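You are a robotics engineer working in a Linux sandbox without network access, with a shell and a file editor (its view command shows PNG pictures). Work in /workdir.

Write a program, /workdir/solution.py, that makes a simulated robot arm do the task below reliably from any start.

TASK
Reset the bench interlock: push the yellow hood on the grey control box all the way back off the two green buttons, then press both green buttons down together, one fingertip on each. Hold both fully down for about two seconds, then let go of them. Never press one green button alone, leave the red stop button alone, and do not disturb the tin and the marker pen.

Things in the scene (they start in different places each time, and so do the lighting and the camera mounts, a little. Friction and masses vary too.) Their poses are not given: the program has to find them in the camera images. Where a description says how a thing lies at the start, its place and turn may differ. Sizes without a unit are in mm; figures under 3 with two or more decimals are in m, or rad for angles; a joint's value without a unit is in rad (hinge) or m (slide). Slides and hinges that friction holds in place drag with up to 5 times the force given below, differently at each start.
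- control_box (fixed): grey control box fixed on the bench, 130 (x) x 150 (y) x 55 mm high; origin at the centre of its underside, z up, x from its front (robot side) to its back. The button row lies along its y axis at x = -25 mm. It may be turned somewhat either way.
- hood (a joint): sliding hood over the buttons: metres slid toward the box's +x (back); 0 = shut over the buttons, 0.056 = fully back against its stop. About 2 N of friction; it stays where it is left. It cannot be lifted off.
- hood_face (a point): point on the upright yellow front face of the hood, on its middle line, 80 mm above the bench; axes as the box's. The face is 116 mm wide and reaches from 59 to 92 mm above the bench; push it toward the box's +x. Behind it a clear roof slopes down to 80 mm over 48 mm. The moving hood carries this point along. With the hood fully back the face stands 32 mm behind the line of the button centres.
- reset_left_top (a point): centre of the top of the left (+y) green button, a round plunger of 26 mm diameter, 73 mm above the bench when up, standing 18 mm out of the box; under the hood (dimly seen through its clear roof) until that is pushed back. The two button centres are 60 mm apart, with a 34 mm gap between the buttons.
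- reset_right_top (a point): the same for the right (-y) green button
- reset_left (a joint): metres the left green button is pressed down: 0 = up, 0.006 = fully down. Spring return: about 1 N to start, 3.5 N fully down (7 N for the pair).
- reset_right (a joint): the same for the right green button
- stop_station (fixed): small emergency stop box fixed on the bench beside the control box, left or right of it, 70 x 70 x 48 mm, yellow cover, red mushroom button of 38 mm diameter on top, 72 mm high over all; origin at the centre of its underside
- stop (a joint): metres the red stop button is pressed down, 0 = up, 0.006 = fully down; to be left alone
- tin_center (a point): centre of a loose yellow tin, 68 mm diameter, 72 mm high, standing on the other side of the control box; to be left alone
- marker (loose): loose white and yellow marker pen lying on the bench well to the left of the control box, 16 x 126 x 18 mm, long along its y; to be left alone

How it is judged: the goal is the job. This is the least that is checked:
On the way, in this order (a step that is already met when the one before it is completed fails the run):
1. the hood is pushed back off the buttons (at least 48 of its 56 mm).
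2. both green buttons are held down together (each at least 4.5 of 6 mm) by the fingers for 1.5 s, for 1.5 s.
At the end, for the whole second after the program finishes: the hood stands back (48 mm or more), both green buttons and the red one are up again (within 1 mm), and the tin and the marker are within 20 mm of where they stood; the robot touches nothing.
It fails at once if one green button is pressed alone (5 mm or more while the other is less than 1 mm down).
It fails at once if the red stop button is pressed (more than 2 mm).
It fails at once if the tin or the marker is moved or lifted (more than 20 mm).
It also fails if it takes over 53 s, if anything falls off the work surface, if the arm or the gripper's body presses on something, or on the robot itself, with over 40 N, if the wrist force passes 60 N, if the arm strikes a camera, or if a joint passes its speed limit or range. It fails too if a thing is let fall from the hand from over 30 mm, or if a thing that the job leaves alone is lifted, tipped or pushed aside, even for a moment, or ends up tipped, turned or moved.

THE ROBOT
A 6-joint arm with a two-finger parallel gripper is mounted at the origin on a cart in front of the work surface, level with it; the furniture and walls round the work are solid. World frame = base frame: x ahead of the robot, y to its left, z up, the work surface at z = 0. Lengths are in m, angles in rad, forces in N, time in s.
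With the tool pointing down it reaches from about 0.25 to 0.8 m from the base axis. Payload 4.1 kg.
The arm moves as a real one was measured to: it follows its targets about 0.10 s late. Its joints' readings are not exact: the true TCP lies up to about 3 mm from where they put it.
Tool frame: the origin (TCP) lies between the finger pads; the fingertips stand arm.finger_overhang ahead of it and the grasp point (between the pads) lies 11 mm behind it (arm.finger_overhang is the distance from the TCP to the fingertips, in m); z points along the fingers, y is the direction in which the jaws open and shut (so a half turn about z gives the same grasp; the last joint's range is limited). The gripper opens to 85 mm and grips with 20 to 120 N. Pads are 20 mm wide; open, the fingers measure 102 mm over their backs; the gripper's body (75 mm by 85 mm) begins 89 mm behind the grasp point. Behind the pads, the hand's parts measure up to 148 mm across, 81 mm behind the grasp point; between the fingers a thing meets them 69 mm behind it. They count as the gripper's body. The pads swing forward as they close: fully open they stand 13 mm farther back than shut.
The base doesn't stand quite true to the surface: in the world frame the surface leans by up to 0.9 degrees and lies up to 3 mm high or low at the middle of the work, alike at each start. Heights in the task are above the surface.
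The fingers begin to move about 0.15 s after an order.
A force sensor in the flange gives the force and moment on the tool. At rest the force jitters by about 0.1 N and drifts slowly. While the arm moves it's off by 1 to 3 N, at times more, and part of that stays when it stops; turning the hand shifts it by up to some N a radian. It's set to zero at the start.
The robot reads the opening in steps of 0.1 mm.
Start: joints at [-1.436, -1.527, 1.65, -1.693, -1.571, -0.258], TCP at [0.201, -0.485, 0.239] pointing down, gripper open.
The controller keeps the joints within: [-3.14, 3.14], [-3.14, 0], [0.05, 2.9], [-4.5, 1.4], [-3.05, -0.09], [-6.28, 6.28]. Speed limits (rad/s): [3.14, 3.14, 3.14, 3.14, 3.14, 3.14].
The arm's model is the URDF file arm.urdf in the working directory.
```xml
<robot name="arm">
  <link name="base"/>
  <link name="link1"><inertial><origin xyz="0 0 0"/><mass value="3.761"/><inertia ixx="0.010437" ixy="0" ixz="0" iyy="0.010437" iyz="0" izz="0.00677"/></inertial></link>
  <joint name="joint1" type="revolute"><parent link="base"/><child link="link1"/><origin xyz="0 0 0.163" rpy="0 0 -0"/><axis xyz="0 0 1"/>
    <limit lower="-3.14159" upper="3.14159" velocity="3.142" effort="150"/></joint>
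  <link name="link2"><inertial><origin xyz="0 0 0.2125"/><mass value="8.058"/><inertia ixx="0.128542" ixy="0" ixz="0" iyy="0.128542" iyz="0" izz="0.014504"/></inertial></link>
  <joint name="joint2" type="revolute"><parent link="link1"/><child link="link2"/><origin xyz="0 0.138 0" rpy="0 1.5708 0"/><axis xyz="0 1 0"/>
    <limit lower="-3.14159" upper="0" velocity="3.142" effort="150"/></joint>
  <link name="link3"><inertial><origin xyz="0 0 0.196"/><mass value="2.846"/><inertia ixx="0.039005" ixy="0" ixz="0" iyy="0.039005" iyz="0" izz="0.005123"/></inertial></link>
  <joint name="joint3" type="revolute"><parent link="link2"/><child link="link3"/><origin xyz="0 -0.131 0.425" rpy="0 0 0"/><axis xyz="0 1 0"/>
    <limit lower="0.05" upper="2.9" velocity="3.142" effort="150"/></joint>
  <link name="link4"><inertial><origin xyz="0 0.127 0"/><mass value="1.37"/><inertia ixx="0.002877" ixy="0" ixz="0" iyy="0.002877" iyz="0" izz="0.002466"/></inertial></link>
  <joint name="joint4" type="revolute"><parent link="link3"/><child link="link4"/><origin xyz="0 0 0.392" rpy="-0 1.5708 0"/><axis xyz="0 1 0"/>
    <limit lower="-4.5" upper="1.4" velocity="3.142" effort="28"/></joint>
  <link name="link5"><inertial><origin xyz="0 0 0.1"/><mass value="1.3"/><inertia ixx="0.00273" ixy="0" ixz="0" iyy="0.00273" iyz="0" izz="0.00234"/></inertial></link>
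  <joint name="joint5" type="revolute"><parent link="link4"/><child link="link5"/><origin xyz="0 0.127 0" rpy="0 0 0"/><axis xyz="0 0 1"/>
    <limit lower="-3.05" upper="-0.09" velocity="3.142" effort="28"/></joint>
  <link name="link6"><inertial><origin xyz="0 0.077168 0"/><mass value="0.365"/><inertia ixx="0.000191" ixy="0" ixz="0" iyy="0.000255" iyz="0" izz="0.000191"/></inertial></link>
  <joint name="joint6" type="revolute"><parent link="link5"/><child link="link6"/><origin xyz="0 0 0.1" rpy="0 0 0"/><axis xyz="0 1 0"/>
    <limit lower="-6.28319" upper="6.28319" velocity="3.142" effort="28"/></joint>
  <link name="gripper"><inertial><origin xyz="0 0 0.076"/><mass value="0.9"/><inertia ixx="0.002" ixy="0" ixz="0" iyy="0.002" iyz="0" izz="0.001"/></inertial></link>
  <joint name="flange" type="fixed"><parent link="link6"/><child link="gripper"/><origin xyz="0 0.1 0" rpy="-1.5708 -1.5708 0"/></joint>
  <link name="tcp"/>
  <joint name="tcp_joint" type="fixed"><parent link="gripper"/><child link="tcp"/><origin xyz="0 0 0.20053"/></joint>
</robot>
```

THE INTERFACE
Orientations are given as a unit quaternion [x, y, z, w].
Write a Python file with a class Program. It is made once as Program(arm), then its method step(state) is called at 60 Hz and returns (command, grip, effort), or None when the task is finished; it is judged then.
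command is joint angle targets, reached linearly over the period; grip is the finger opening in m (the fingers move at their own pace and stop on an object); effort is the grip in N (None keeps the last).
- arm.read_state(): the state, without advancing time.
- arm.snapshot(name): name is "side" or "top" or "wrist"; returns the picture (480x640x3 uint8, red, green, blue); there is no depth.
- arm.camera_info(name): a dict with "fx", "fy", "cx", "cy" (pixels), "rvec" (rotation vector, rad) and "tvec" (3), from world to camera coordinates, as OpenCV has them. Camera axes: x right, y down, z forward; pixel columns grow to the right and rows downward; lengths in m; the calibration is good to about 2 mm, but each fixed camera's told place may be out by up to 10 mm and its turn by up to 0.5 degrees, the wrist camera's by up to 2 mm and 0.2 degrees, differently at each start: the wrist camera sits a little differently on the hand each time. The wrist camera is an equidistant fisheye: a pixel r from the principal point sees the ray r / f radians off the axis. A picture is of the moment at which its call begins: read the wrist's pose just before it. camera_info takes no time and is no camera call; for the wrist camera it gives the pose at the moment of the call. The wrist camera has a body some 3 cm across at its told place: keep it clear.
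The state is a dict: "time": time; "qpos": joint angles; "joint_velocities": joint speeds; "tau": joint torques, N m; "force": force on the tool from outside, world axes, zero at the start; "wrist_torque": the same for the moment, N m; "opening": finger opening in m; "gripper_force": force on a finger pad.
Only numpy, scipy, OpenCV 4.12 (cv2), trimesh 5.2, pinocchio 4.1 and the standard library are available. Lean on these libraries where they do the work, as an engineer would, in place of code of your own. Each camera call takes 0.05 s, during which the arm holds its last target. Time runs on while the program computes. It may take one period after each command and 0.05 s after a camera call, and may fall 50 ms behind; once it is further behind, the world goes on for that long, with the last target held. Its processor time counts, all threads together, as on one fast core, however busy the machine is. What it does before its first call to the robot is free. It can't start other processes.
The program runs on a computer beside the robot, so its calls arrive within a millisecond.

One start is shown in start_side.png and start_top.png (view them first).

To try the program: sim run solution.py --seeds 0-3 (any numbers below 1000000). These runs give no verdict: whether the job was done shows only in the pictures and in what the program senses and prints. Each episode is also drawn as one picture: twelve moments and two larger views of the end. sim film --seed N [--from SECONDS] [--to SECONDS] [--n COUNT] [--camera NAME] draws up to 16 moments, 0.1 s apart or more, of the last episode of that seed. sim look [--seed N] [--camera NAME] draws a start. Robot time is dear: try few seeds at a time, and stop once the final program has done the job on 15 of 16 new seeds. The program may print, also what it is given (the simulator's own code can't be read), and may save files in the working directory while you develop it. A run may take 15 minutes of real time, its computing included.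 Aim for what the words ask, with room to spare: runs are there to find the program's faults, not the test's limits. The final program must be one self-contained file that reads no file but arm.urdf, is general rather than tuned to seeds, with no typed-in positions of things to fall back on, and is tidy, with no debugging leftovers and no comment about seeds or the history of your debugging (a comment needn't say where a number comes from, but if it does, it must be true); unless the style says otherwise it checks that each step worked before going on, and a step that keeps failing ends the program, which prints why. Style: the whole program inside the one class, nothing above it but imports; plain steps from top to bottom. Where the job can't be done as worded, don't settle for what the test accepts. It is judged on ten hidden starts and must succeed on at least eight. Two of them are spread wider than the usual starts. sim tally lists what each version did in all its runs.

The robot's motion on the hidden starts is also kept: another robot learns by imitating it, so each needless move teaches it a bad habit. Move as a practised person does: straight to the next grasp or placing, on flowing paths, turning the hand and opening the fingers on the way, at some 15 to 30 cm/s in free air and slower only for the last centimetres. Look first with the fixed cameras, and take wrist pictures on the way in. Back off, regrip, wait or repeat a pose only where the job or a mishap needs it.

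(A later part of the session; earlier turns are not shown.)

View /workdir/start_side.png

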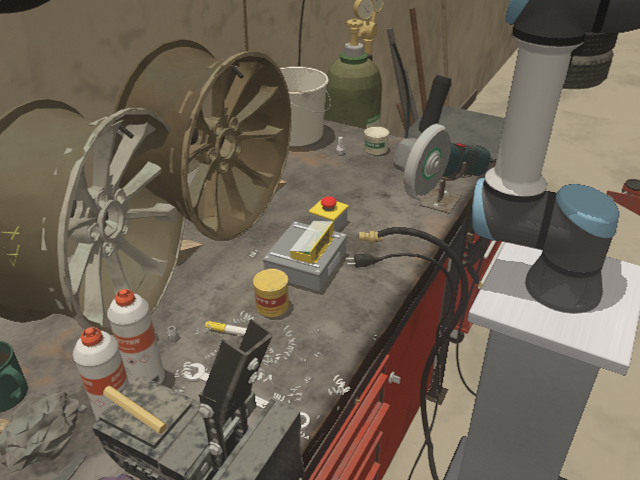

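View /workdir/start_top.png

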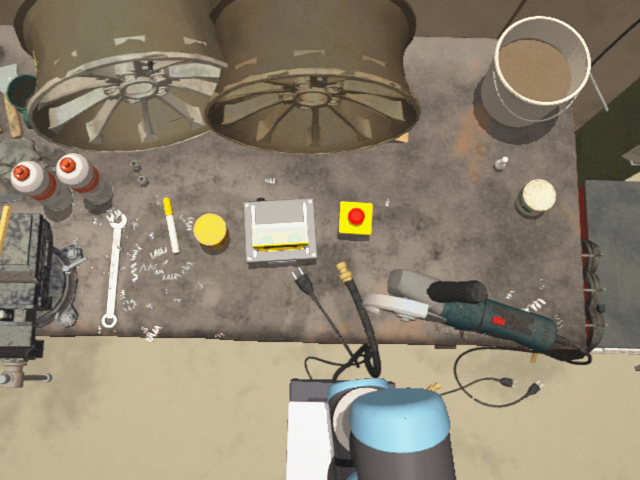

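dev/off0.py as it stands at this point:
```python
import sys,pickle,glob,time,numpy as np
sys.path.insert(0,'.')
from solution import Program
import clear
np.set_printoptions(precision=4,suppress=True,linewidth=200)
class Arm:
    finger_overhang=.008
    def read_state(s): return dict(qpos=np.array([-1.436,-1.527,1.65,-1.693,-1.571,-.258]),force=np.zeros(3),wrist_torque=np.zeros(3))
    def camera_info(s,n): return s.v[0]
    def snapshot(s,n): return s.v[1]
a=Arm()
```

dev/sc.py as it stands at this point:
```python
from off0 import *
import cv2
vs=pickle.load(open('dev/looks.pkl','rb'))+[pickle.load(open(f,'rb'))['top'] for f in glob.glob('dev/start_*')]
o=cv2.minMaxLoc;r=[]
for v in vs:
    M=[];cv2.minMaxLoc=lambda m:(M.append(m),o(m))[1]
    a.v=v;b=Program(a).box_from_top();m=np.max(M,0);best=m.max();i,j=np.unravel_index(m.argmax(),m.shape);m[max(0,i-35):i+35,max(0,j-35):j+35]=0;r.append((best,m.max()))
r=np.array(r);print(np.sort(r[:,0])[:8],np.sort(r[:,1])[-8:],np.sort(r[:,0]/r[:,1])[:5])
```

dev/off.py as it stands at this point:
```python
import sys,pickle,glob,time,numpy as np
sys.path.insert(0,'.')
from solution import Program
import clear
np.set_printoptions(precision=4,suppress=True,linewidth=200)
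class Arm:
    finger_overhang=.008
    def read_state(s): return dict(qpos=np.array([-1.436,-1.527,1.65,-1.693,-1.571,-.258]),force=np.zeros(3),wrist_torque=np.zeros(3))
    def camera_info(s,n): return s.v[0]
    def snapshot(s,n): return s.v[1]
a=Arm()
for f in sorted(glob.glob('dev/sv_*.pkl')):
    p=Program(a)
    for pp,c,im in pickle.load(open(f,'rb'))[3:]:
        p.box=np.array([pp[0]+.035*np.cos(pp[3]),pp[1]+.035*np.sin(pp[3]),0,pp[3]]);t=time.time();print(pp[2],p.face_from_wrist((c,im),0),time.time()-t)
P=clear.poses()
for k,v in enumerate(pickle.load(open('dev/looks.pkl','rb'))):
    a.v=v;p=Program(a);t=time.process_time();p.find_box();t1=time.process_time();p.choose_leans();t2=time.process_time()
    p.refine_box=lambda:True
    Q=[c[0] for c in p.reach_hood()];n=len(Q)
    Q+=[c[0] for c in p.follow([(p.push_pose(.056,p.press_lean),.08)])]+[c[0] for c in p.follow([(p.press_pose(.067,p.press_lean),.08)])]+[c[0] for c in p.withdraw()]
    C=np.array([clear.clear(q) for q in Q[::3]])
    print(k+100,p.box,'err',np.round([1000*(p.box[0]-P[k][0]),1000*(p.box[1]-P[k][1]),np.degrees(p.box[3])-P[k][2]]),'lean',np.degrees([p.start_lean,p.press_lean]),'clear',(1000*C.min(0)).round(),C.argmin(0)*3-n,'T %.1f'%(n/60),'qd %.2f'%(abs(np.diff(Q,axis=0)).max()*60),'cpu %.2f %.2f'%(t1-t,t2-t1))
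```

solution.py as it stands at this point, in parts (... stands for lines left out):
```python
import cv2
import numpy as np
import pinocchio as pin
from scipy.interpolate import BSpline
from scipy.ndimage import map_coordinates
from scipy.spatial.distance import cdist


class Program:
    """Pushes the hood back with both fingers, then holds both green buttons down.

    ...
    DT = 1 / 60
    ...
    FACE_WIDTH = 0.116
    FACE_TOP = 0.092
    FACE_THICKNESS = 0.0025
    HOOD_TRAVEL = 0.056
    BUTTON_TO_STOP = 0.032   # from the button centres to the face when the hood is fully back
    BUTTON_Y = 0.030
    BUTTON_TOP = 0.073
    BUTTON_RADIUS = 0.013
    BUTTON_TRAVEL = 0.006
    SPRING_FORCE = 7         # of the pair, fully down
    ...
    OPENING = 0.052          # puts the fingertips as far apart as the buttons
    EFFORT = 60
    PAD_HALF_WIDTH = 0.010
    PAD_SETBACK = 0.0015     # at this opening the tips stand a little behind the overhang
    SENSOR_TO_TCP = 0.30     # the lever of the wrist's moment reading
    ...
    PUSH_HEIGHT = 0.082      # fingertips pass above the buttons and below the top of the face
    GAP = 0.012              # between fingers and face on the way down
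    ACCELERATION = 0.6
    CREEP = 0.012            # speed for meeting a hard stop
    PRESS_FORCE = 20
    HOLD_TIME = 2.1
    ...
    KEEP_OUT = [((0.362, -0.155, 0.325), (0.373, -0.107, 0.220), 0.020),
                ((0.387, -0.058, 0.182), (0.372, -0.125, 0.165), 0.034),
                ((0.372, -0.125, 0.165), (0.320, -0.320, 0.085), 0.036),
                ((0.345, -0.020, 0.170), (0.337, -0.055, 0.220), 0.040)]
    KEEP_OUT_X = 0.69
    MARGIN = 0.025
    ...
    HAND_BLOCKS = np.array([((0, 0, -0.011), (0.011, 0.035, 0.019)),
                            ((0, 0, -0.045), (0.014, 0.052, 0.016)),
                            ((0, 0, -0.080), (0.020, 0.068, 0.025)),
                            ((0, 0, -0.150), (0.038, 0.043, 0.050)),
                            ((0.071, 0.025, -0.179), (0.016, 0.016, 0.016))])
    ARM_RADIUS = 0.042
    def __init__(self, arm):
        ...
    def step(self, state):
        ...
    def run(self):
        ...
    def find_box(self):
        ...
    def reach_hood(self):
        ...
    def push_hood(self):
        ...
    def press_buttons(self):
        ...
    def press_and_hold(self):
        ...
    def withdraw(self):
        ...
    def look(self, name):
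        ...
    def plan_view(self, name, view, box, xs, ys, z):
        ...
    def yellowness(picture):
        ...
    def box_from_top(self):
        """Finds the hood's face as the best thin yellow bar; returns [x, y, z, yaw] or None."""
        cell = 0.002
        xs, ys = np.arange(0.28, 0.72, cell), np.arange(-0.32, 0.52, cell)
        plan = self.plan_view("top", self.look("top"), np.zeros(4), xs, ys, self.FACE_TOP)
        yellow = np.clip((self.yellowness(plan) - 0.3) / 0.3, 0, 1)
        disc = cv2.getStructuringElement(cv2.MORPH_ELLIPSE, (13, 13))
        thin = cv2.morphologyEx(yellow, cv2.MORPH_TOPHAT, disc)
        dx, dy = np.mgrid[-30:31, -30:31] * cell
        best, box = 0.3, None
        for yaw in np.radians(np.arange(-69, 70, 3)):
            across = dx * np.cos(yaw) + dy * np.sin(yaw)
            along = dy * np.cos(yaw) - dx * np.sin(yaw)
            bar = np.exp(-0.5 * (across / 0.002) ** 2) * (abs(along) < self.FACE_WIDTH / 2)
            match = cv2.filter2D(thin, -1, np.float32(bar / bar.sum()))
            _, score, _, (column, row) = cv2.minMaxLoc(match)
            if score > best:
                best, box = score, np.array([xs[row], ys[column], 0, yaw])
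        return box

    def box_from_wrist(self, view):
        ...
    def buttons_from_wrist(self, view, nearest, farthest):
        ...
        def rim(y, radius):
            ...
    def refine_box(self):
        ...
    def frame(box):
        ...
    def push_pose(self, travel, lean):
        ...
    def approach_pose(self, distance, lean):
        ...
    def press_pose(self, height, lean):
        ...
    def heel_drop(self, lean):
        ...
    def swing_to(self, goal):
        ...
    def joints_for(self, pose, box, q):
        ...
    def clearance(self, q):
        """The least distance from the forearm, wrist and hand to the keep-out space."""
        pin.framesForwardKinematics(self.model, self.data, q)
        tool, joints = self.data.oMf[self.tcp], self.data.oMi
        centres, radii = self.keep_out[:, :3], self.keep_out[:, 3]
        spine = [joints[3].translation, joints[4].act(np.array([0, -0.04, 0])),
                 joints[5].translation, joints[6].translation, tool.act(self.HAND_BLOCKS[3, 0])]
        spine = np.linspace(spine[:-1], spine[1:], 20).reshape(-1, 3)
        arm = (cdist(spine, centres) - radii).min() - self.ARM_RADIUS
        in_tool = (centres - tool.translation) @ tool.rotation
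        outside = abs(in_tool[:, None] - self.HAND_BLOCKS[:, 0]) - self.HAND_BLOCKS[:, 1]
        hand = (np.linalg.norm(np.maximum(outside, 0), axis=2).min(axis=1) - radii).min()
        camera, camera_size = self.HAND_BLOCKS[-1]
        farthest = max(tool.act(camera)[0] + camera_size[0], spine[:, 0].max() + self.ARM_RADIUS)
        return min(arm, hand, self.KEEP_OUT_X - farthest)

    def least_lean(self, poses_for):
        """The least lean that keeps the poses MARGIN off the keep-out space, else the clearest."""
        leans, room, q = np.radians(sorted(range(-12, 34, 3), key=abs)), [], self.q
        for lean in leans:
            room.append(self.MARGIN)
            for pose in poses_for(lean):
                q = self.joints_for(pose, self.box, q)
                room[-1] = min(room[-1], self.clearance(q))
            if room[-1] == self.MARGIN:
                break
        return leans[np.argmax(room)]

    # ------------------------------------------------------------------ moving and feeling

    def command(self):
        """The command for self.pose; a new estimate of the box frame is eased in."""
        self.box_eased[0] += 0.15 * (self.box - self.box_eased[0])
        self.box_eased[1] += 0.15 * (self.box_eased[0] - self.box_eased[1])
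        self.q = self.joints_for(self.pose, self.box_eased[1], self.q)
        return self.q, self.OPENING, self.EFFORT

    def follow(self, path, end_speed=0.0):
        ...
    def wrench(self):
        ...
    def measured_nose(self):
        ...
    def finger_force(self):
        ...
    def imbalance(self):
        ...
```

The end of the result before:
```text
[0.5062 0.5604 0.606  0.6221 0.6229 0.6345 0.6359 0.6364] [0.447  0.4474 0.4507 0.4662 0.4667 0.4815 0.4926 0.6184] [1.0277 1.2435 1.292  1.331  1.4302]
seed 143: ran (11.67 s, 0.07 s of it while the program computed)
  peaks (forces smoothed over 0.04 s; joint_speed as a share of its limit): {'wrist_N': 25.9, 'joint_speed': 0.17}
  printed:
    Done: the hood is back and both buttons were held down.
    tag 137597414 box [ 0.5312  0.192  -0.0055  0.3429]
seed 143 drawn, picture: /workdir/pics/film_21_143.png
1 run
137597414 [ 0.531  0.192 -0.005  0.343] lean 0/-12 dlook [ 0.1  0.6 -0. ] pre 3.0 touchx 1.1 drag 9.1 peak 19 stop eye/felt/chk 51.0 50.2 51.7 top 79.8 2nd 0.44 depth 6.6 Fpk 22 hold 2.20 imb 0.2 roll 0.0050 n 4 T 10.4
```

```bash
cd /workdir; cat > dev/sc.py <<'E'
from off0 import *
import cv2
vs=pickle.load(open('dev/looks.pkl','rb'))+[pickle.load(open(f,'rb'))['top'] for f in glob.glob('dev/start_*')]+[pickle.load(open(f,'rb'))[1][0][2] for f in glob.glob('dev/old/run_*')]
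o=cv2.minMaxLoc;r=[];I=[]
for v in vs:
    M=[];cv2.minMaxLoc=lambda m:(M.append(m),o(m))[1]
    a.v=v;p=Program(a);b=p.box_from_top();m=np.max(M,0);best=m.max();i,j=np.unravel_index(m.argmax(),m.shape);m[max(0,i-25):i+25,max(0,j-35):j+35]=0;r.append((best,m.max()+1e-6))
    pl=p.plan_view('top',v,np.zeros(4),np.arange(.28,.72,.002),np.arange(-.32,.52,.002),.092);y=np.repeat(p.yellowness(pl)[...,None]*255,3,2);pl=pl.astype(np.uint8)
    cv2.circle(pl,(int(j),int(i)),4,(255,0,0));cv2.circle(pl,o(m)[3],4,(0,0,255));I.append(np.vstack([pl,y.astype(np.uint8)]))
r=np.array(r);print(np.sort(r[:,0])[:8],np.sort(r[:,1])[-8:],np.sort(r[:,0]/r[:,1])[:5])
k=np.argsort(r[:,0]/r[:,1])[:3];print(k);cv2.imwrite('dev/a.png',cv2.resize(np.hstack([I[i] for i in k]),None,fx=1.5,fy=1.5)[...,::-1])
E
python3 dev/sc.py
```

View /workdir/dev/a.png

```text
[0.5062 0.5604 0.606  0.6221 0.6229 0.6345 0.6359 0.6364] [0.4474 0.4474 0.4507 0.4662 0.4667 0.4815 0.4926 0.6184] [1.0277 1.2435 1.292  1.331  1.4302]
[ 0 44 67]
```

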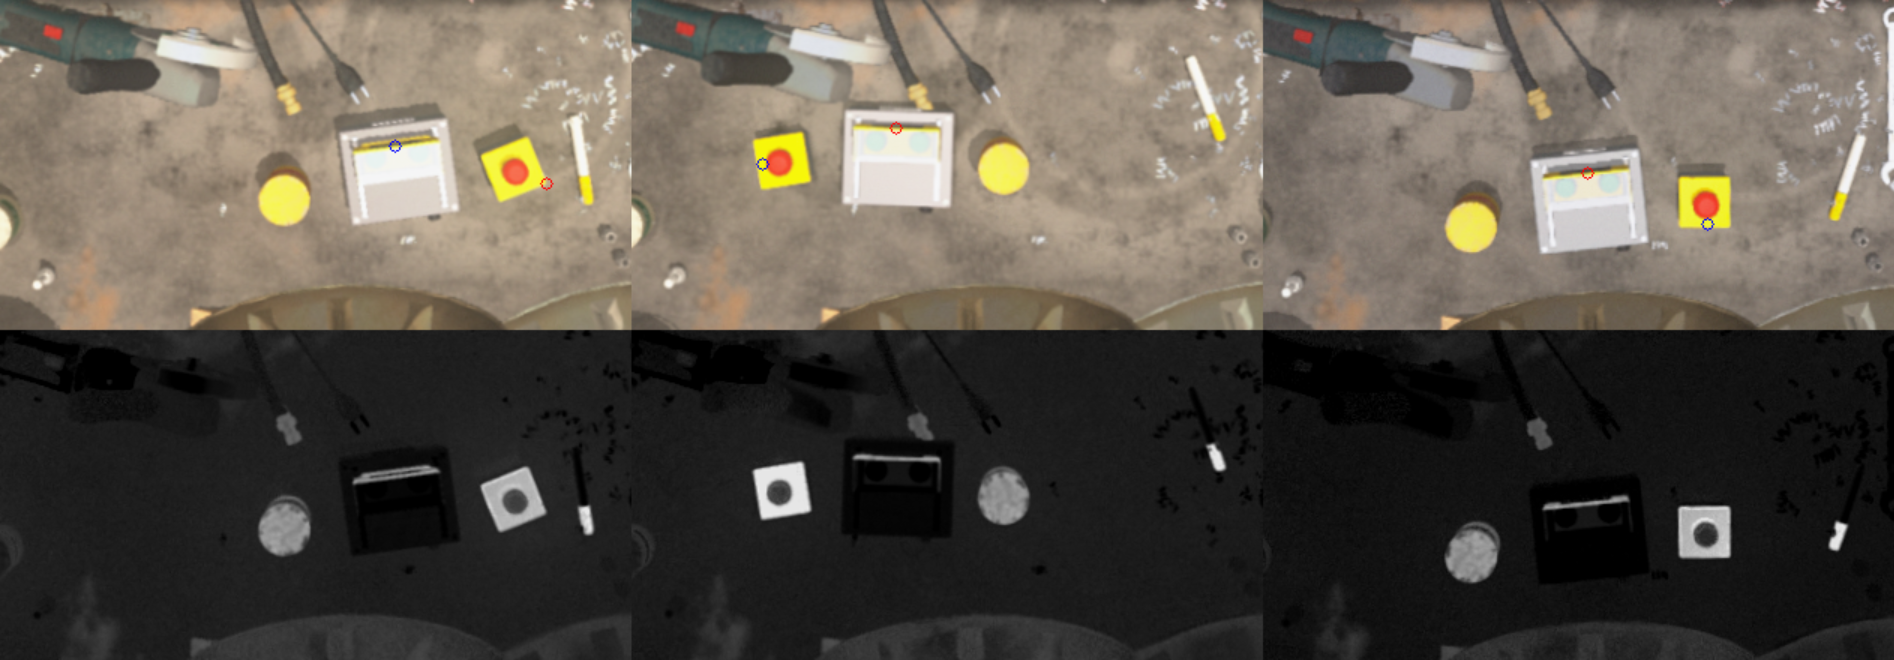

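```bash
cd /workdir; python3 - <<'E'
s=open('solution.py').read()
def rep(a,b):
    global s
    assert a in s,a
    s=s.replace(a,b)
rep('''        yellow = np.clip((self.yellowness(plan) - 0.3) / 0.3, 0, 1)
        disc = cv2.getStructuringElement(cv2.MORPH_ELLIPSE, (13, 13))
        thin = cv2.morphologyEx(yellow, cv2.MORPH_TOPHAT, disc)
''','''        yellow = np.clip((self.yellowness(plan) - 0.25) / 0.25, 0, 1)

        # Leave out the broad yellow things: the tin and the stop box's cover.
        disc = cv2.getStructuringElement(cv2.MORPH_ELLIPSE, (15, 15))
        broad = cv2.morphologyEx(np.uint8(binary_fill_holes(yellow > 0.7)), cv2.MORPH_OPEN, disc)
        thin = yellow * (cv2.dilate(broad, disc) == 0)

''')
rep("import map_coordinates","import binary_fill_holes, map_coordinates")
rep("best, box = 0.3, None","best, box = 0.35, None")
open('solution.py','w').write(s)
E
python3 dev/sc.py; sed -i 's/p.choose_leans();//; s/p.press_lean/pl/g; s/p.start_lean/sl/; s/n=len(Q)/n=len(Q);sl=p.pose[4];pl=p.least_lean(lambda l:[p.push_pose(p.stop_x,l),p.press_pose(.067,l)])/; /^for f in sorted/,+3d' dev/off.py; python3 dev/off.py | sed 's/\[[^]]*\] err/err/' | cut -c1-90
```

View /workdir/dev/a.png

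```text
[0.7036 0.7315 0.732  0.739  0.7475 0.7519 0.7547 0.7585] [0.3894 0.3907 0.3978 0.4059 0.4169 0.434  0.4549 0.4757] [1.7519 1.8441 2.081  2.135  2.162 ]
[74  6  0]
100 err [ 1. -1.  2.] lean [0. 0.] clear [ 73. 108.  80.] [-165   -6   51] T 4.5 qd 0.53 c
101 err [-2. -0. -1.] lean [0. 0.] clear [60. 29. 50.] [-38  79  52] T 4.0 qd 0.53 cpu 0.3
102 err [-2. -0.  0.] lean [0. 0.] clear [80. 63. 69.] [-157   -4   50] T 4.2 qd 0.53 cpu 
103 err [-2.  1.  1.] lean [24. 18.] clear [33. 38. 34.] [-16  83 -70] T 3.5 qd 0.58 cpu 0
104 err [-2. -2.  1.] lean [0. 0.] clear [ 64. 108.  91.] [-182 -191 -143] T 4.8 qd 0.54 c
105 err [-1. -3.  0.] lean [0. 0.] clear [ 67. 109.  83.] [-164   79   52] T 4.5 qd 0.54 c
106 err [  3. -18.   3.] lean [33. 21.] clear [20. 28.  7.] [-14  85 -71] T 3.4 qd 0.65 cp
107 err [-1. -1. -0.] lean [0. 0.] clear [77. 97. 80.] [-169   -4 -127] T 4.5 qd 0.53 cpu 
108 err [-3. -1. -1.] lean [0. 0.] clear [ 68. 110.  90.] [-168 -177   51] T 4.6 qd 0.54 c
109 err [-2. -0. -0.] lean [0. 0.] clear [76. 59. 44.] [-138   -3   51] T 4.2 qd 0.53 cpu 
110 err [ 0. -1. -0.] lean [0. 0.] clear [71. 84. 91.] [-165   81 -135] T 4.5 qd 0.53 cpu 
111 err [-2.  2.  1.] lean [0. 0.] clear [73. 46. 81.] [-151   -7   50] T 4.1 qd 0.53 cpu 
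112 err [ 1. -2. -0.] lean [0. 0.] clear [ 65. 111.  78.] [-167 -173   52] T 4.5 qd 0.54 c
113 err [0. 4. 1.] lean [0. 3.] clear [43. 25. 57.] [-16   5  50] T 4.0 qd 0.53 cpu 0.36 0
114 err [-3.  2. -1.] lean [0. 0.] clear [81. 44. 44.] [-149   -5   52] T 4.1 qd 0.53 cpu 
115 err [-0.  2.  0.] lean [0. 0.] clear [58. 48. 88.] [ -17   79 -122] T 4.1 qd 0.53 cpu 
116 err [-1.  1. -1.] lean [0. 0.] clear [68. 91. 91.] [-173   79 -140] T 4.7 qd 0.54 cpu 
117 err [-1.  1.  1.] lean [0. 0.] clear [56. 40. 97.] [-37  80  50] T 4.2 qd 0.53 cpu 0.3
118 err [ 0. -0. -1.] lean [0. 0.] clear [ 61. 109. 100.] [-182 -188 -140] T 4.8 qd 0.54 c
119 err [-1. -2.  0.] lean [0. 0.] clear [ 68. 108.  86.] [-182 -191 -143] T 4.8 qd 0.54 c
120 err [-2.  3.  1.] lean [33. 21.] clear [10. 26.  9.] [-17  85 -71] T 3.3 qd 0.60 cpu 0
121 err [-2.  2. -1.] lean [3. 0.] clear [75. 33. 30.] [-16  -7  50] T 3.9 qd 0.53 cpu 0.3
122 err [ 0. -2.  0.] lean [0. 0.] clear [ 69.  55. 103.] [-148   80   50] T 4.3 qd 0.53 c
123 err [-2.  1.  2.] lean [30. 18.] clear [10. 27. 20.] [-12  84 -69] T 3.3 qd 0.55 cpu 0
124 err [ 0. -0. -0.] lean [0. 0.] clear [76. 70. 92.] [-146   79   52] T 4.3 qd 0.53 cpu 
125 err [-4. -2.  1.] lean [0. 0.] clear [ 68. 110.  55.] [-156   -6   51] T 4.4 qd 0.54 c
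126 err [-0.  1. -1.] lean [0. 0.] clear [ 69. 108.  72.] [-196 -187 -142] T 4.8 qd 0.53 c
127 err [-2.  2. -1.] lean [0. 0.] clear [47. 70. 86.] [ -20   79 -131] T 4.3 qd 0.53 cpu 
128 err [-1.  4.  1.] lean [0. 0.] clear [65. 29. 36.] [-37  -4  50] T 4.0 qd 0.53 cpu 0.3
129 err [-4.  3. -1.] lean [9. 6.] clear [54. 30. 73.] [-11  85  52] T 3.8 qd 0.55 cpu 0.3
130 err [-2.  3. -2.] lean [24. 18.] clear [27. 34. 36.] [-18  84 -69] T 3.4 qd 0.60 cpu 0
131 err [-2.  2.  1.] lean [27. 15.] clear [17. 26. 28.] [-21  84 -72] T 3.7 qd 0.55 cpu 0
132 err [-1. -0.  0.] lean [0. 0.] clear [75. 76. 69.] [-146   -5   52] T 4.3 qd 0.53 cpu 
133 err [-3.  2.  1.] lean [0. 0.] clear [79. 61. 70.] [-160   -7   50] T 4.2 qd 0.53 cpu 
134 err [-2.  2.  0.] lean [21. 15.] clear [33. 37. 48.] [-20  85  52] T 3.7 qd 0.56 cpu 0
135 err [0. 1. 3.] lean [9. 6.] clear [51. 25. 33.] [-12  87  51] T 3.8 qd 0.54 cpu 0.35 0
136 err [-1.  1.  0.] lean [-6.  6.] clear [30. 14. 40.] [-18  12  51] T 4.0 qd 0.52 cpu 0
137 err [-3.  1.  1.] lean [9. 0.] clear [77. 16. 14.] [-126   81   51] T 3.6 qd 0.54 cpu 
138 err [ 2.  0. -2.] lean [0. 0.] clear [ 68. 109.  66.] [-180 -189   51] T 4.8 qd 0.54 c
139 err [ 1. -2. -2.] lean [0. 0.] clear [ 63.  85. 103.] [-176   79 -140] T 4.7 qd 0.54 c
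140 err [-2. -2.  0.] lean [0. 0.] clear [66. 91. 96.] [-169   80 -136] T 4.6 qd 0.54 cpu 
141 err [-3. -5.  0.] lean [0. 0.] clear [ 58. 107. 104.] [-193 -199 -148] T 5.0 qd 0.54 c
142 err [-2. -0.  0.] lean [0. 0.] clear [50. 27. 66.] [-37  80  50] T 4.0 qd 0.53 cpu 0.3
143 err [-1.  2. -1.] lean [0. 0.] clear [ 77. 111.  35.] [-168 -168   51] T 4.5 qd 0.53 c
144 err [-2.  2. -1.] lean [27. 15.] clear [25. 34. 23.] [-17  85 -74] T 3.7 qd 0.55 cpu 0
145 err [-2. -1.  1.] lean [0. 0.] clear [81. 57. 46.] [-154   -7   50] T 4.2 qd 0.53 cpu 
146 err [-2.  2. -1.] lean [15.  0.] clear [28. 30. 82.] [ -26   82 -110] T 3.9 qd 0.55 cp
147 err [ 3.  1. -0.] lean [0. 0.] clear [ 76. 111.  45.] [-175 -172   50] T 4.6 qd 0.53 c
148 err [-3.  4. -1.] lean [15. 12.] clear [40. 34. 50.] [-10  -7  50] T 3.7 qd 0.56 cpu 0
149 err [0. 3. 2.] lean [33. 24.] clear [16. 37. 16.] [-15  84 -72] T 3.5 qd 0.65 cpu 0.32
150 err [-1.  1.  0.] lean [0. 0.] clear [76. 94. 49.] [-150   -9   51] T 4.3 qd 0.53 cpu 
151 err [ 2. -1.  1.] lean [27. 15.] clear [22. 29. 16.] [-18  84 -72] T 3.6 qd 0.55 cpu 0
152 err [3. 4. 2.] lean [21. 15.] clear [31. 29. 47.] [-8 85 52] T 3.4 qd 0.56 cpu 0.33 0.
153 err [-2.  3.  1.] lean [15. 12.] clear [41. 30. 49.] [-10  -7  50] T 3.7 qd 0.57 cpu 0
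154 err [-0. -3. -1.] lean [0. 0.] clear [ 65. 108.  91.] [-179 -188 -140] T 4.8 qd 0.54 c
155 err [ 3. -1. -1.] lean [0. 0.] clear [ 72. 108.  79.] [-188 -188 -143] T 4.8 qd 0.54 c
156 err [-2.  3. -0.] lean [ 0. -3.] clear [82. 34. 34.] [-144   -6   51] T 4.0 qd 0.53 cp
157 err [ 0. -1. -1.] lean [0. 0.] clear [65. 86. 98.] [-171   81 -138] T 4.7 qd 0.54 cpu 
158 err [3. 0. 1.] lean [0. 0.] clear [ 70. 111.  54.] [-159   -6   51] T 4.5 qd 0.53 cpu 
159 err [ 2. -1. -2.] lean [0. 0.] clear [ 69. 102.  91.] [-166   80 -130] T 4.6 qd 0.54 c
```

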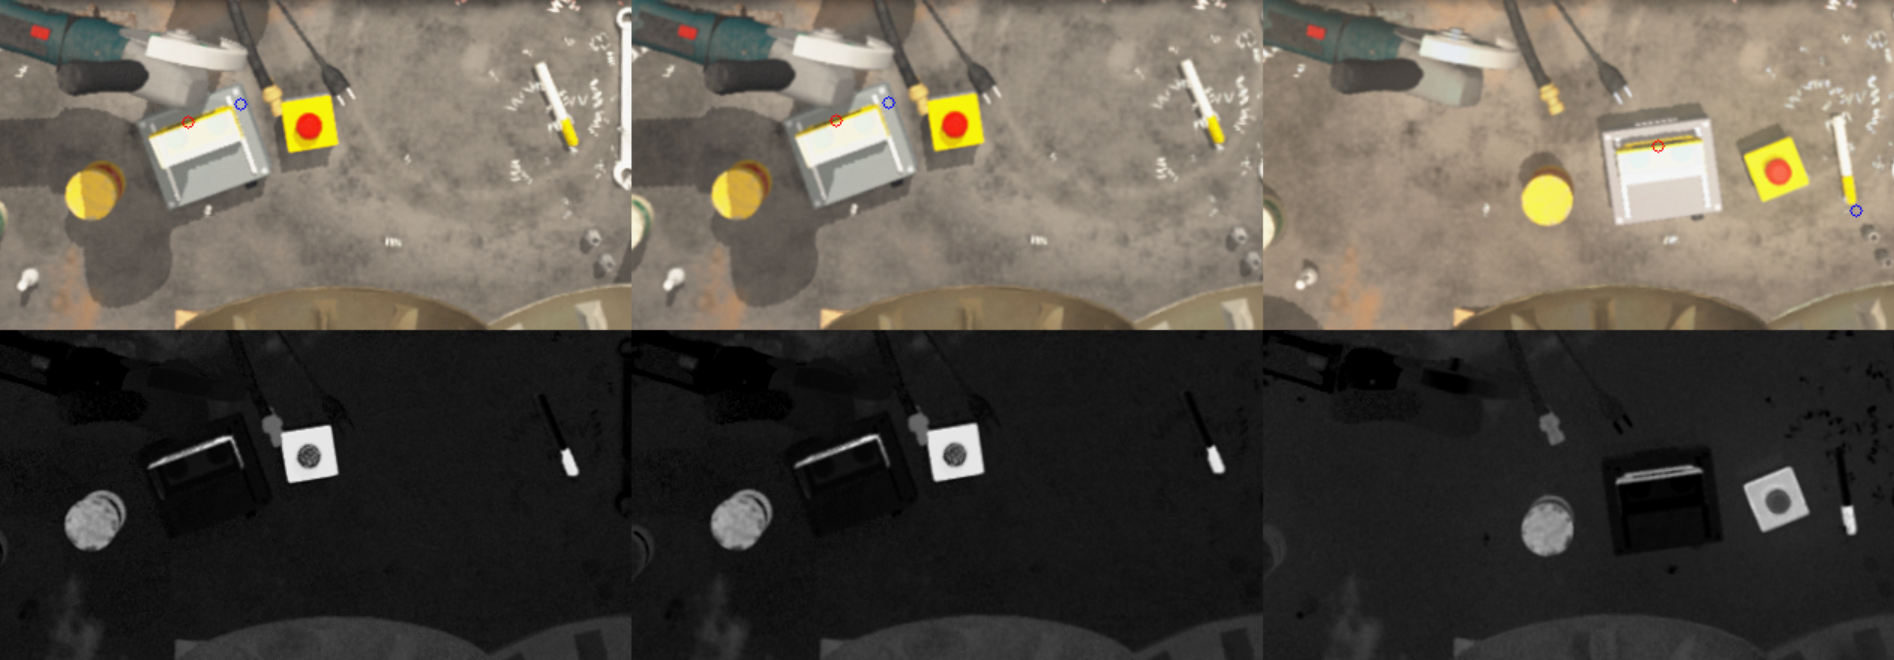

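```bash
cd /workdir; python3 - <<'E'
s=open('solution.py').read()
def rep(a,b):
    global s
    assert a in s,a
    s=s.replace(a,b)
def between(a,b,new):
    global s
    i,j=s.index(a),s.index(b); s=s[:i]+new+s[j:]
between("        yellow = np.clip((self.yellowness(plan)","        dx, dy = np.mgrid",'''        yellow = self.yellowness(plan)

        # Leave out the broad yellow things: the tin and the stop box's cover.
        disc = cv2.getStructuringElement(cv2.MORPH_ELLIPSE, (15, 15))
        broad = cv2.morphologyEx(np.uint8(binary_fill_holes(yellow > 0.55)), cv2.MORPH_OPEN, disc)
        thin = cv2.morphologyEx(np.clip((yellow - 0.25) / 0.25, 0, 1), cv2.MORPH_TOPHAT, disc)
        thin[cv2.dilate(broad, disc) > 0] = 0

''')
rep("best, box = 0.35, None","best, box = 0.45, None")
rep('''"""The least distance from the forearm, wrist and hand to the keep-out space."""''','''"""How far the forearm, wrist and hand are from the grinder and from the wheels."""''')
rep("return min(arm, hand, self.KEEP_OUT_X - farthest)","return min(arm, hand), self.KEEP_OUT_X - farthest")
between("    def least_lean","    # ------------------------------------------------------------------ moving",'''    def least_lean(self, poses_for):
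        """The least lean that gives the poses MARGIN of room, else the one that gives most."""
        def room(lean):
            return np.min([self.clearance(self.joints_for(pose, self.box, self.q))
                           for pose in poses_for(lean)], axis=0)

        grinder, wheels = room(0)
        leans = np.radians(range(0, 34, 3) if grinder < wheels else range(0, -13, -3))
        rooms = []
        for lean in leans:
            rooms.append(room(lean).min())
            if rooms[-1] >= self.MARGIN:
                break
        return leans[np.argmax(rooms)]

''')
open('solution.py','w').write(s)
E
python3 dev/sc.py; python3 dev/off.py | sed 's/\[[^]]*\] err/err/' | cut -c1-70 | grep -v "lean \[0. 0.\] clear \[ *[4-9]"; cat solution.py
```

```text
[0.7036 0.7315 0.732  0.739  0.7475 0.7519 0.7547 0.7585] [0.4236 0.4269 0.4273 0.4321 0.434  0.4584 0.4637 0.4757] [1.7519 1.8301 1.9585 2.03   2.0381]
[74  6 62]
103 err [-2.  1.  1.] lean [24. 18.] clear [33. 38. 34.] [-16  83 -70]
106 err [  3. -18.   3.] lean [33. 21.] clear [20. 28.  7.] [-14  85 -
113 err [0. 4. 1.] lean [0. 3.] clear [43. 25. 57.] [-16   5  50] T 4.
120 err [-2.  3.  1.] lean [33. 21.] clear [10. 26.  9.] [-17  85 -71]
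121 err [-2.  2. -1.] lean [3. 0.] clear [75. 33. 30.] [-16  -7  50] T
123 err [-2.  1.  2.] lean [30. 18.] clear [10. 27. 20.] [-12  84 -69]
129 err [-4.  3. -1.] lean [9. 6.] clear [54. 30. 73.] [-11  85  52] T
130 err [-2.  3. -2.] lean [24. 18.] clear [27. 34. 36.] [-18  84 -69]
131 err [-2.  2.  1.] lean [27. 15.] clear [17. 26. 28.] [-21  84 -72]
134 err [-2.  2.  0.] lean [21. 15.] clear [33. 37. 48.] [-20  85  52]
135 err [0. 1. 3.] lean [9. 6.] clear [51. 25. 33.] [-12  87  51] T 3.
136 err [-1.  1.  0.] lean [6. 6.] clear [49. 27. 40.] [-13  -4  50] T
137 err [-3.  1.  1.] lean [9. 0.] clear [77. 16. 14.] [-126   81   51
144 err [-2.  2. -1.] lean [27. 15.] clear [25. 34. 23.] [-17  85 -74]
146 err [-2.  2. -1.] lean [15.  0.] clear [28. 30. 82.] [ -26   82 -1
148 err [-3.  4. -1.] lean [15. 12.] clear [40. 34. 50.] [-10  -7  50]
149 err [0. 3. 2.] lean [33. 24.] clear [16. 37. 16.] [-15  84 -72] T 
151 err [ 2. -1.  1.] lean [27. 15.] clear [22. 29. 16.] [-18  84 -72]
152 err [3. 4. 2.] lean [21. 15.] clear [31. 29. 47.] [-8 85 52] T 3.4
153 err [-2.  3.  1.] lean [15. 12.] clear [41. 30. 49.] [-10  -7  50]
156 err [-2.  3. -0.] lean [ 0. -3.] clear [82. 34. 34.] [-144   -6   
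import cv2
import numpy as np
import pinocchio as pin
from scipy.interpolate import BSpline
from scipy.ndimage import binary_fill_holes, map_coordinates
from scipy.spatial.distance import cdist


class Program:
    """Pushes the hood back with both fingers, then holds both green buttons down.

    Poses are [x, y, z, roll, lean, turn] of the "nose" (the middle of the fingertips' front
    edges) in the box frame. That frame has the box's axes and stands on the bench under the
    middle of the hood's face as it is at the start (it may be a little open). A positive lean
    tips the hand toward the back of the box.
    """

    DT = 1 / 60

    # The control box.
    FACE_WIDTH = 0.116
    FACE_TOP = 0.092
    FACE_THICKNESS = 0.0025
    HOOD_TRAVEL = 0.056
    BUTTON_TO_STOP = 0.032   # from the button centres to the face when the hood is fully back
    BUTTON_Y = 0.030
    BUTTON_TOP = 0.073
    BUTTON_RADIUS = 0.013
    BUTTON_TRAVEL = 0.006
    SPRING_FORCE = 7         # of the pair, fully down

    # The hand.
    OPENING = 0.052          # puts the fingertips as far apart as the buttons
    EFFORT = 60
    PAD_HALF_WIDTH = 0.010
    PAD_SETBACK = 0.0015     # at this opening the tips stand a little behind the overhang
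    SENSOR_TO_TCP = 0.30     # the lever of the wrist's moment reading

    # The motion.
    PUSH_HEIGHT = 0.082      # fingertips pass above the buttons and below the top of the face
    GAP = 0.012              # between fingers and face on the way down
    ACCELERATION = 0.6
    CREEP = 0.012            # speed for meeting a hard stop
    PRESS_FORCE = 20
    HOLD_TIME = 2.1

    # Space to keep out of: the grinder at the bench's front edge (rods: end, end, radius)
    # and the wheels along its back.
    KEEP_OUT = [((0.362, -0.155, 0.325), (0.373, -0.107, 0.220), 0.020),
                ((0.387, -0.058, 0.182), (0.372, -0.125, 0.165), 0.034),
                ((0.372, -0.125, 0.165), (0.320, -0.320, 0.085), 0.036),
                ((0.345, -0.020, 0.170), (0.337, -0.055, 0.220), 0.040)]
    KEEP_OUT_X = 0.69
    MARGIN = 0.025
    # Fingertips, fingers, knuckles, body and camera in the tool frame (centre, half size).
    HAND_BLOCKS = np.array([((0, 0, -0.011), (0.011, 0.035, 0.019)),
                            ((0, 0, -0.045), (0.014, 0.052, 0.016)),
                            ((0, 0, -0.080), (0.020, 0.068, 0.025)),
                            ((0, 0, -0.150), (0.038, 0.043, 0.050)),
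                            ((0.071, 0.025, -0.179), (0.016, 0.016, 0.016))])
    ARM_RADIUS = 0.042

    def __init__(self, arm):
        cv2.setNumThreads(1)
        self.arm = arm
        self.model = pin.buildModelFromUrdf("arm.urdf")
        self.data = self.model.createData()
        self.tcp = self.model.getFrameId("tcp")
        self.nose = np.array([self.PAD_HALF_WIDTH, 0, arm.finger_overhang - self.PAD_SETBACK])
        self.keep_out = np.vstack([np.linspace((*a, r), (*b, r), 12) for a, b, r in self.KEEP_OUT])
        self.state = arm.read_state()
        self.q = np.array(self.state["qpos"])
        self.speed = 0.0
        self.box = None
        self.stop_x = self.HOOD_TRAVEL   # where the face will stand with the hood fully back
        self.commands = self.run()

    def step(self, state):
        self.state = state
        return next(self.commands, None)

    # ------------------------------------------------------------------ the job

    def run(self):
        try:
            self.find_box()
            yield from self.reach_hood()
            yield from self.push_hood()
            yield from self.press_buttons()
            print("Done: the hood is back and both buttons were held down.")
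        except RuntimeError as why:
            print("Stopped:", why)
        yield from self.withdraw()

    def find_box(self):
        """Gets a first box frame from the top camera and puts the hand's pose in it."""
        for _ in range(3):
            self.box = self.box_from_top()
            if self.box is not None:
                break
        else:
            raise RuntimeError("the top camera does not show the hood.")
        self.box_eased = np.array([self.box, self.box])
        pin.framesForwardKinematics(self.model, self.data, self.q)
        hand = self.frame(self.box).actInv(self.data.oMf[self.tcp])
        upright = hand.rotation @ np.diag([1, -1, -1])
        self.pose = np.r_[hand.act(self.nose), pin.rpy.matrixToRpy(upright)]

    def reach_hood(self):
        """Swings round the base and comes down before the hood, looking at it on the way."""
        lean = self.least_lean(lambda lean: [self.approach_pose(0, lean),
                                             self.approach_pose(0.12, lean)])
        path = [(pose, 0.28) for pose in self.swing_to(self.approach_pose(0.14, lean))]
        for distance, speed in (0.13, 0.22), (0.07, 0.12), (0.02, 0.08), (0, 0.05):
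            path.append((self.approach_pose(distance, lean), speed))
        path.append((self.push_pose(-0.004, lean), 0.04))
        look_heights = [self.approach_pose(distance, lean)[2] for distance in (0.08, 0.045)]
        seen = False
        for command in self.follow(path, end_speed=0.04):
            yield command
            if look_heights and self.pose[2] < look_heights[0]:
                look_heights.pop(0)
                seen = self.refine_box() or seen
                if not (look_heights or seen or self.refine_box()):
                    raise RuntimeError("the wrist camera does not show the hood.")

    def push_hood(self):
        """Slides the hood to its stop and checks by eye that it is clear of the buttons."""
        bottom = self.BUTTON_TOP - self.BUTTON_TRAVEL
        lean = self.least_lean(lambda lean: [self.push_pose(self.stop_x, lean),
                                             self.press_pose(bottom, lean)])
        free = self.wrench()[0]
        near_stop = self.push_pose(self.stop_x - 0.005, lean)
        path = [((self.pose + near_stop) / 2, 0.09), (near_stop, 0.04)]
        drag = []
        for command in self.follow(path, end_speed=self.CREEP):
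            yield command
            drag.append(free - self.wrench()[0])
            if drag[-1] > 25:
                break
        for extra_force in 6, 16:
            while free - self.wrench()[0] < np.median(drag[-20:]) + extra_force:
                if self.pose[0] > self.HOOD_TRAVEL + 0.008:
                    raise RuntimeError("the hood's stop was not felt.")
                self.pose[0] += self.CREEP * self.DT
                yield self.command()
            self.pose[0], self.speed = self.measured_nose()[0], 0.0
            self.stop_x = self.pose[0] - self.push_pose(0, self.pose[4])[0]
            yield self.command()
            buttons_x = self.buttons_from_wrist(self.look("wrist"), self.stop_x - 0.05, self.stop_x)
            if buttons_x is not None and self.stop_x - buttons_x > self.BUTTON_TO_STOP - 0.006:
                return
        raise RuntimeError("the hood does not go all the way back off the buttons.")

    def press_buttons(self):
        """Draws back over the buttons, presses them and holds them down."""
        over = self.press_pose(self.PUSH_HEIGHT, self.pose[4])
        close = self.press_pose(self.BUTTON_TOP + 0.004, self.pose[4])
        for _ in range(2):
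            yield from self.follow([(over, 0.07), (close, 0.03)], end_speed=0.015)
            fault = yield from self.press_and_hold()
            self.speed = 0.0
            if fault is None:
                return
            print("Letting go:", fault)
            yield from self.follow([(over, 0.07)])
        raise RuntimeError("the buttons could not be held down together.")

    def press_and_hold(self):
        """Presses by feel. Returns None after a full hold, else what went wrong."""
        # Down to the first touch.
        while self.finger_force() < 0.5:
            if self.pose[2] < self.BUTTON_TOP - 0.008:
                return "no button was felt."
            self.pose[2] -= 0.015 * self.DT
            yield self.command()
        top = self.measured_nose()[2]

        # Through the springs, which load the fingers evenly, to the hard stop.
        even = []
        while self.finger_force() < self.SPRING_FORCE + 2:
            depth = top - self.measured_nose()[2]
            if depth > 0.0025 and self.finger_force() < 0.4 * self.SPRING_FORCE:
                return "only one button was felt."
            if depth > self.BUTTON_TRAVEL + 0.003:
                return "the buttons' stop was not felt."
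            even.append(self.imbalance())
            self.pose[2] -= self.CREEP * self.DT
            yield self.command()
        if top - self.measured_nose()[2] < self.BUTTON_TRAVEL - 0.0015:
            return "the fingers were stopped too early."
        even = np.mean(even[-20:])

        # Hold the force, rolling the hand until both fingers share it.
        weaker = []
        for _ in range(round(self.HOLD_TIME / self.DT)):
            force, imbalance = self.finger_force(), self.imbalance() - even
            weaker.append((force - abs(imbalance)) / 2)
            self.pose[2] -= 0.0004 * (self.PRESS_FORCE - force) * self.DT
            self.pose[3] = np.clip(self.pose[3] + 0.002 * imbalance * self.DT, -0.02, 0.02)
            yield self.command()
        if np.mean(weaker[20:]) < self.SPRING_FORCE / 2:
            return "one button was not fully down."
        return None

    def withdraw(self):
        """Lifts the hand clear of the box."""
        if self.box is None:
            return
        lean = self.pose[4]
        clear = self.pose + [0, 0, 0.03, 0, 0, 0]
        away = clear + [0.03 * np.tan(lean), 0, 0.03, 0, 0, 0]
        self.speed = 0.0
        yield from self.follow([(clear, 0.15), (away, 0.15)])
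        for _ in range(10):
            yield self.command()

    # ------------------------------------------------------------------ seeing

    def look(self, name):
        camera = self.arm.camera_info(name)
        return camera, self.arm.snapshot(name)

    def plan_view(self, name, view, box, xs, ys, z):
        """Resamples a picture on a level grid in a box frame: rows along x, columns along y."""
        camera, picture = view
        to_camera = pin.SE3(cv2.Rodrigues(camera["rvec"])[0], camera["tvec"]) * self.frame(box)
        grid = np.stack(np.broadcast_arrays(xs[:, None], ys[None, :], z), axis=-1)
        x, y, depth = np.moveaxis(grid @ to_camera.rotation.T + to_camera.translation, -1, 0)
        off_axis = np.hypot(x, y) + 1e-9
        scale = np.arctan2(off_axis, depth) / off_axis if name == "wrist" else 1 / depth
        u = np.float32(camera["cx"] + camera["fx"] * scale * x)
        v = np.float32(camera["cy"] + camera["fy"] * scale * y)
        return np.float32(cv2.remap(picture, u, v, cv2.INTER_LINEAR))

    @staticmethod
    def yellowness(picture):
        """0 for grey, near 1 for pure yellow, in light or shade."""
        warm = np.minimum(picture[..., 0], picture[..., 1])
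        return np.clip((warm - picture[..., 2]) / (warm + 15), 0, 1)

    def box_from_top(self):
        """Finds the hood's face as the best thin yellow bar; returns [x, y, z, yaw] or None."""
        cell = 0.002
        xs, ys = np.arange(0.28, 0.72, cell), np.arange(-0.32, 0.52, cell)
        plan = self.plan_view("top", self.look("top"), np.zeros(4), xs, ys, self.FACE_TOP)
        yellow = self.yellowness(plan)

        # Leave out the broad yellow things: the tin and the stop box's cover.
        disc = cv2.getStructuringElement(cv2.MORPH_ELLIPSE, (15, 15))
        broad = cv2.morphologyEx(np.uint8(binary_fill_holes(yellow > 0.55)), cv2.MORPH_OPEN, disc)
        thin = cv2.morphologyEx(np.clip((yellow - 0.25) / 0.25, 0, 1), cv2.MORPH_TOPHAT, disc)
        thin[cv2.dilate(broad, disc) > 0] = 0

        dx, dy = np.mgrid[-30:31, -30:31] * cell
        best, box = 0.45, None
        for yaw in np.radians(np.arange(-69, 70, 3)):
            across = dx * np.cos(yaw) + dy * np.sin(yaw)
            along = dy * np.cos(yaw) - dx * np.sin(yaw)
            bar = np.exp(-0.5 * (across / 0.002) ** 2) * (abs(along) < self.FACE_WIDTH / 2)
            match = cv2.filter2D(thin, -1, np.float32(bar / bar.sum()))
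            _, score, _, (column, row) = cv2.minMaxLoc(match)
            if score > best:
                best, box = score, np.array([xs[row], ys[column], 0, yaw])
        return box

    def box_from_wrist(self, view):
        """Finds the face's top edge near where it is expected; returns [x, y, z, yaw] or None."""
        cell = 0.0005
        xs, ys = np.arange(-0.04, 0.04, cell), np.arange(-0.1, 0.1, cell)
        yellow = self.yellowness(self.plan_view("wrist", view, self.box, xs, ys, self.FACE_TOP))

        # The line of the edge.
        thin = cv2.morphologyEx(yellow, cv2.MORPH_TOPHAT, np.ones((15, 1), np.uint8))
        mask = np.uint8((thin > 0.25) & (yellow > 0.55))
        lines = cv2.HoughLines(mask, 2, np.radians(0.5), 200, min_theta=1.3, max_theta=1.85)
        if lines is None:
            return None
        rho, theta = lines[0, 0]
        points = cv2.findNonZero(mask)[:, 0]
        points = points[abs(points @ [np.cos(theta), np.sin(theta)] - rho) < 6]
        du, dv, u0, v0 = cv2.fitLine(points, cv2.DIST_HUBER, 0, 0.01, 0.01).ravel()

        # Its ends: where the longest yellow run along that line falls to half.
        columns = np.arange(0, len(ys), 0.25)
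        rows = v0 + (columns - u0) * dv / du
        profile = np.mean([map_coordinates(yellow, [rows + d, columns], order=1)
                           for d in (-1, 0, 1)], axis=0)
        level = np.median(profile[profile > 0.5]) / 2
        runs = np.flatnonzero(np.diff(np.r_[0, profile > level, 0])).reshape(-1, 2) - [0, 1]
        ends = runs[np.argmax(np.diff(runs))]
        ends = np.c_[xs[0] + rows[ends] * cell, ys[0] + columns[ends] * cell, [self.FACE_TOP] * 2]

        # Slide both ends along their rays until they are the face's width apart.
        camera = view[0]
        eye = self.frame(self.box).actInv(-cv2.Rodrigues(camera["rvec"])[0].T @ camera["tvec"])
        dx, dy, _ = ends[1] - ends[0]
        middle = eye + (ends.mean(axis=0) - eye) * self.FACE_WIDTH / np.hypot(dx, dy)
        foot = self.frame(self.box).act(middle - [self.FACE_THICKNESS / 2, 0, self.FACE_TOP])
        if abs(foot[2]) > 0.012:
            return None
        return np.r_[foot, self.box[3] - np.arctan2(dx, dy)]

    def buttons_from_wrist(self, view, nearest, farthest):
        """The x of the button centres in the given range, from their front rims, or None."""
        cell = 0.0005
        xs, ys = np.arange(nearest - 0.018, farthest + 0.002, cell), np.arange(-0.05, 0.05, cell)
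        plan = self.plan_view("wrist", view, self.box, xs, ys, self.BUTTON_TOP)
        green = np.maximum(plan[..., 1] - plan[..., 0], 0) / (plan[..., 1] + 30)
        centres = np.arange(nearest, farthest, cell)
        angles = np.linspace(-1.2, 1.2, 40)

        def rim(y, radius):
            rows = (centres[:, None] - radius * np.cos(angles) - xs[0]) / cell
            columns = (y + radius * np.sin(angles) - ys[0]) / cell
            return map_coordinates(green, np.broadcast_arrays(rows, columns), order=1).mean(axis=1)

        contrast = np.array([rim(y, self.BUTTON_RADIUS - 0.0015) - rim(y, self.BUTTON_RADIUS + 0.0015)
                             for y in (-self.BUTTON_Y, self.BUTTON_Y)])
        best = contrast.sum(axis=0).argmax()
        return centres[best] if contrast[:, best].min() > 0.01 else None

    def refine_box(self):
        """Corrects the box frame and the place of the hood's stop from one wrist picture."""
        view = self.look("wrist")
        box = self.box_from_wrist(view)
        if box is None:
            return False
        self.box = box
        shut = self.HOOD_TRAVEL - self.BUTTON_TO_STOP
        buttons_x = self.buttons_from_wrist(view, 0, shut + 0.004)
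        # Glare on the roof can hide the buttons: then expect the stop early.
        self.stop_x = self.BUTTON_TO_STOP + (0.012 if buttons_x is None else buttons_x)
        return True

    # ------------------------------------------------------------------ poses and clearance

    @staticmethod
    def frame(box):
        return pin.SE3(pin.rpy.rpyToMatrix(0, 0, box[3]), np.array(box[:3]))

    def push_pose(self, travel, lean):
        """The pose in which the fingers touch the face of a hood slid by `travel`."""
        x = travel - (self.FACE_TOP - self.PUSH_HEIGHT) * np.tan(max(lean, 0))
        return np.array([x, 0, self.PUSH_HEIGHT + self.heel_drop(lean) / 2, 0, lean, 0])

    def approach_pose(self, distance, lean):
        """Just before the hood, drawn back by `distance` along the hand's axis."""
        back = np.array([np.sin(lean), 0, np.cos(lean), 0, 0, 0])
        return self.push_pose(-self.GAP, lean) + distance * back

    def press_pose(self, height, lean):
        """Puts the fingertips, or a leaning hand's lower tip edges, over the buttons."""
        x = self.stop_x - self.BUTTON_TO_STOP + self.PAD_HALF_WIDTH - 0.007 * np.sign(lean)
        return np.array([x, 0, height + self.heel_drop(lean), 0, lean, 0])

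    def heel_drop(self, lean):
        """How far the fingertips' rear edges hang below the nose."""
        return 2 * self.PAD_HALF_WIDTH * np.sin(max(-lean, 0))

    def swing_to(self, goal):
        """Poses on an arc round the base from here to `goal`, passing behind the grinder."""
        frame = self.frame(self.box)
        ends = np.array([frame.act(self.pose[:3]), frame.act(goal[:3])])
        bearings = np.arctan2(ends[:, 1], ends[:, 0])
        poses = []
        for share in (0.25, 0.5, 0.75):
            bearing = bearings[0] + share * (bearings[1] - bearings[0])
            pose = self.pose + share * (goal - self.pose)
            radius = np.hypot(*ends[0, :2]) + 0.02 - 0.15 * np.sin(pose[4])
            pose[:2] = frame.actInv(radius * np.array([np.cos(bearing), np.sin(bearing), 0]))[:2]
            poses.append(pose)
        return poses

    def joints_for(self, pose, box, q):
        rotation = pin.rpy.rpyToMatrix(np.pi + pose[3], pose[4], pose[5])
        goal = self.frame(box) * pin.SE3(rotation, pose[:3] - rotation @ self.nose)
        for _ in range(30):
            jacobian = pin.computeFrameJacobian(self.model, self.data, q, self.tcp)
            pin.framesForwardKinematics(self.model, self.data, q)
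            change = np.linalg.solve(jacobian, pin.log6(self.data.oMf[self.tcp].actInv(goal)).vector)
            q = q + change / max(1, abs(change).max() / 0.3)
            if abs(change).max() < 1e-5:
                break
        return q

    def clearance(self, q):
        """How far the forearm, wrist and hand are from the grinder and from the wheels."""
        pin.framesForwardKinematics(self.model, self.data, q)
        tool, joints = self.data.oMf[self.tcp], self.data.oMi
        centres, radii = self.keep_out[:, :3], self.keep_out[:, 3]
        spine = [joints[3].translation, joints[4].act(np.array([0, -0.04, 0])),
                 joints[5].translation, joints[6].translation, tool.act(self.HAND_BLOCKS[3, 0])]
        spine = np.linspace(spine[:-1], spine[1:], 20).reshape(-1, 3)
        arm = (cdist(spine, centres) - radii).min() - self.ARM_RADIUS
        in_tool = (centres - tool.translation) @ tool.rotation
        outside = abs(in_tool[:, None] - self.HAND_BLOCKS[:, 0]) - self.HAND_BLOCKS[:, 1]
        hand = (np.linalg.norm(np.maximum(outside, 0), axis=2).min(axis=1) - radii).min()
        camera, camera_size = self.HAND_BLOCKS[-1]
        farthest = max(tool.act(camera)[0] + camera_size[0], spine[:, 0].max() + self.ARM_RADIUS)
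        return min(arm, hand), self.KEEP_OUT_X - farthest

    def least_lean(self, poses_for):
        """The least lean that gives the poses MARGIN of room, else the one that gives most."""
        def room(lean):
            return np.min([self.clearance(self.joints_for(pose, self.box, self.q))
                           for pose in poses_for(lean)], axis=0)

        grinder, wheels = room(0)
        leans = np.radians(range(0, 34, 3) if grinder < wheels else range(0, -13, -3))
        rooms = []
        for lean in leans:
            rooms.append(room(lean).min())
            if rooms[-1] >= self.MARGIN:
                break
        return leans[np.argmax(rooms)]

    # ------------------------------------------------------------------ moving and feeling

    def command(self):
        """The command for self.pose; a new estimate of the box frame is eased in."""
        self.box_eased[0] += 0.15 * (self.box - self.box_eased[0])
        self.box_eased[1] += 0.15 * (self.box_eased[0] - self.box_eased[1])
        self.q = self.joints_for(self.pose, self.box_eased[1], self.q)
        return self.q, self.OPENING, self.EFFORT

    def follow(self, path, end_speed=0.0):
        """Runs along a smooth curve whose control points are (pose, speed) pairs."""
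        control = np.array([np.r_[pose, speed] for pose, speed in [(self.pose, path[0][1])] + path])
        degree = min(3, len(path))
        knots = np.r_[[0] * degree, np.linspace(0, 1, len(control) - degree + 1), [1] * degree]
        curve = BSpline(knots, control, degree)(np.linspace(0, 1, 600))
        lengths = np.r_[0, np.cumsum(np.linalg.norm(np.diff(curve[:, :3], axis=0), axis=1))]
        done = 0.0
        while done < lengths[-1]:
            braking = np.sqrt(end_speed ** 2 + self.ACCELERATION * (lengths[-1] - done))
            self.speed = min(self.speed + self.ACCELERATION * self.DT, braking,
                             np.interp(done, lengths, curve[:, 6]))
            done += self.speed * self.DT
            self.pose = np.array([np.interp(done, lengths, column) for column in curve.T[:6]])
            yield self.command()

    def wrench(self):
        """The force and moment on the tool, in the box's axes."""
        rotation = self.frame(self.box).rotation
        return np.r_[self.state["force"] @ rotation, self.state["wrist_torque"] @ rotation]

    def measured_nose(self):
        pin.framesForwardKinematics(self.model, self.data, np.array(self.state["qpos"]))
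        return self.frame(self.box).actInv(self.data.oMf[self.tcp].act(self.nose))

    def finger_force(self):
        """The force on both pads together."""
        return 2 * self.state["gripper_force"]

    def imbalance(self):
        """The left finger's load less the right one's, plus the wrist sensor's offset."""
        _, sideways, _, moment, _, _ = self.wrench()
        height = (self.SENSOR_TO_TCP + self.nose[2]) * np.cos(self.pose[4])
        return (moment - height * sideways) / self.BUTTON_Y
```

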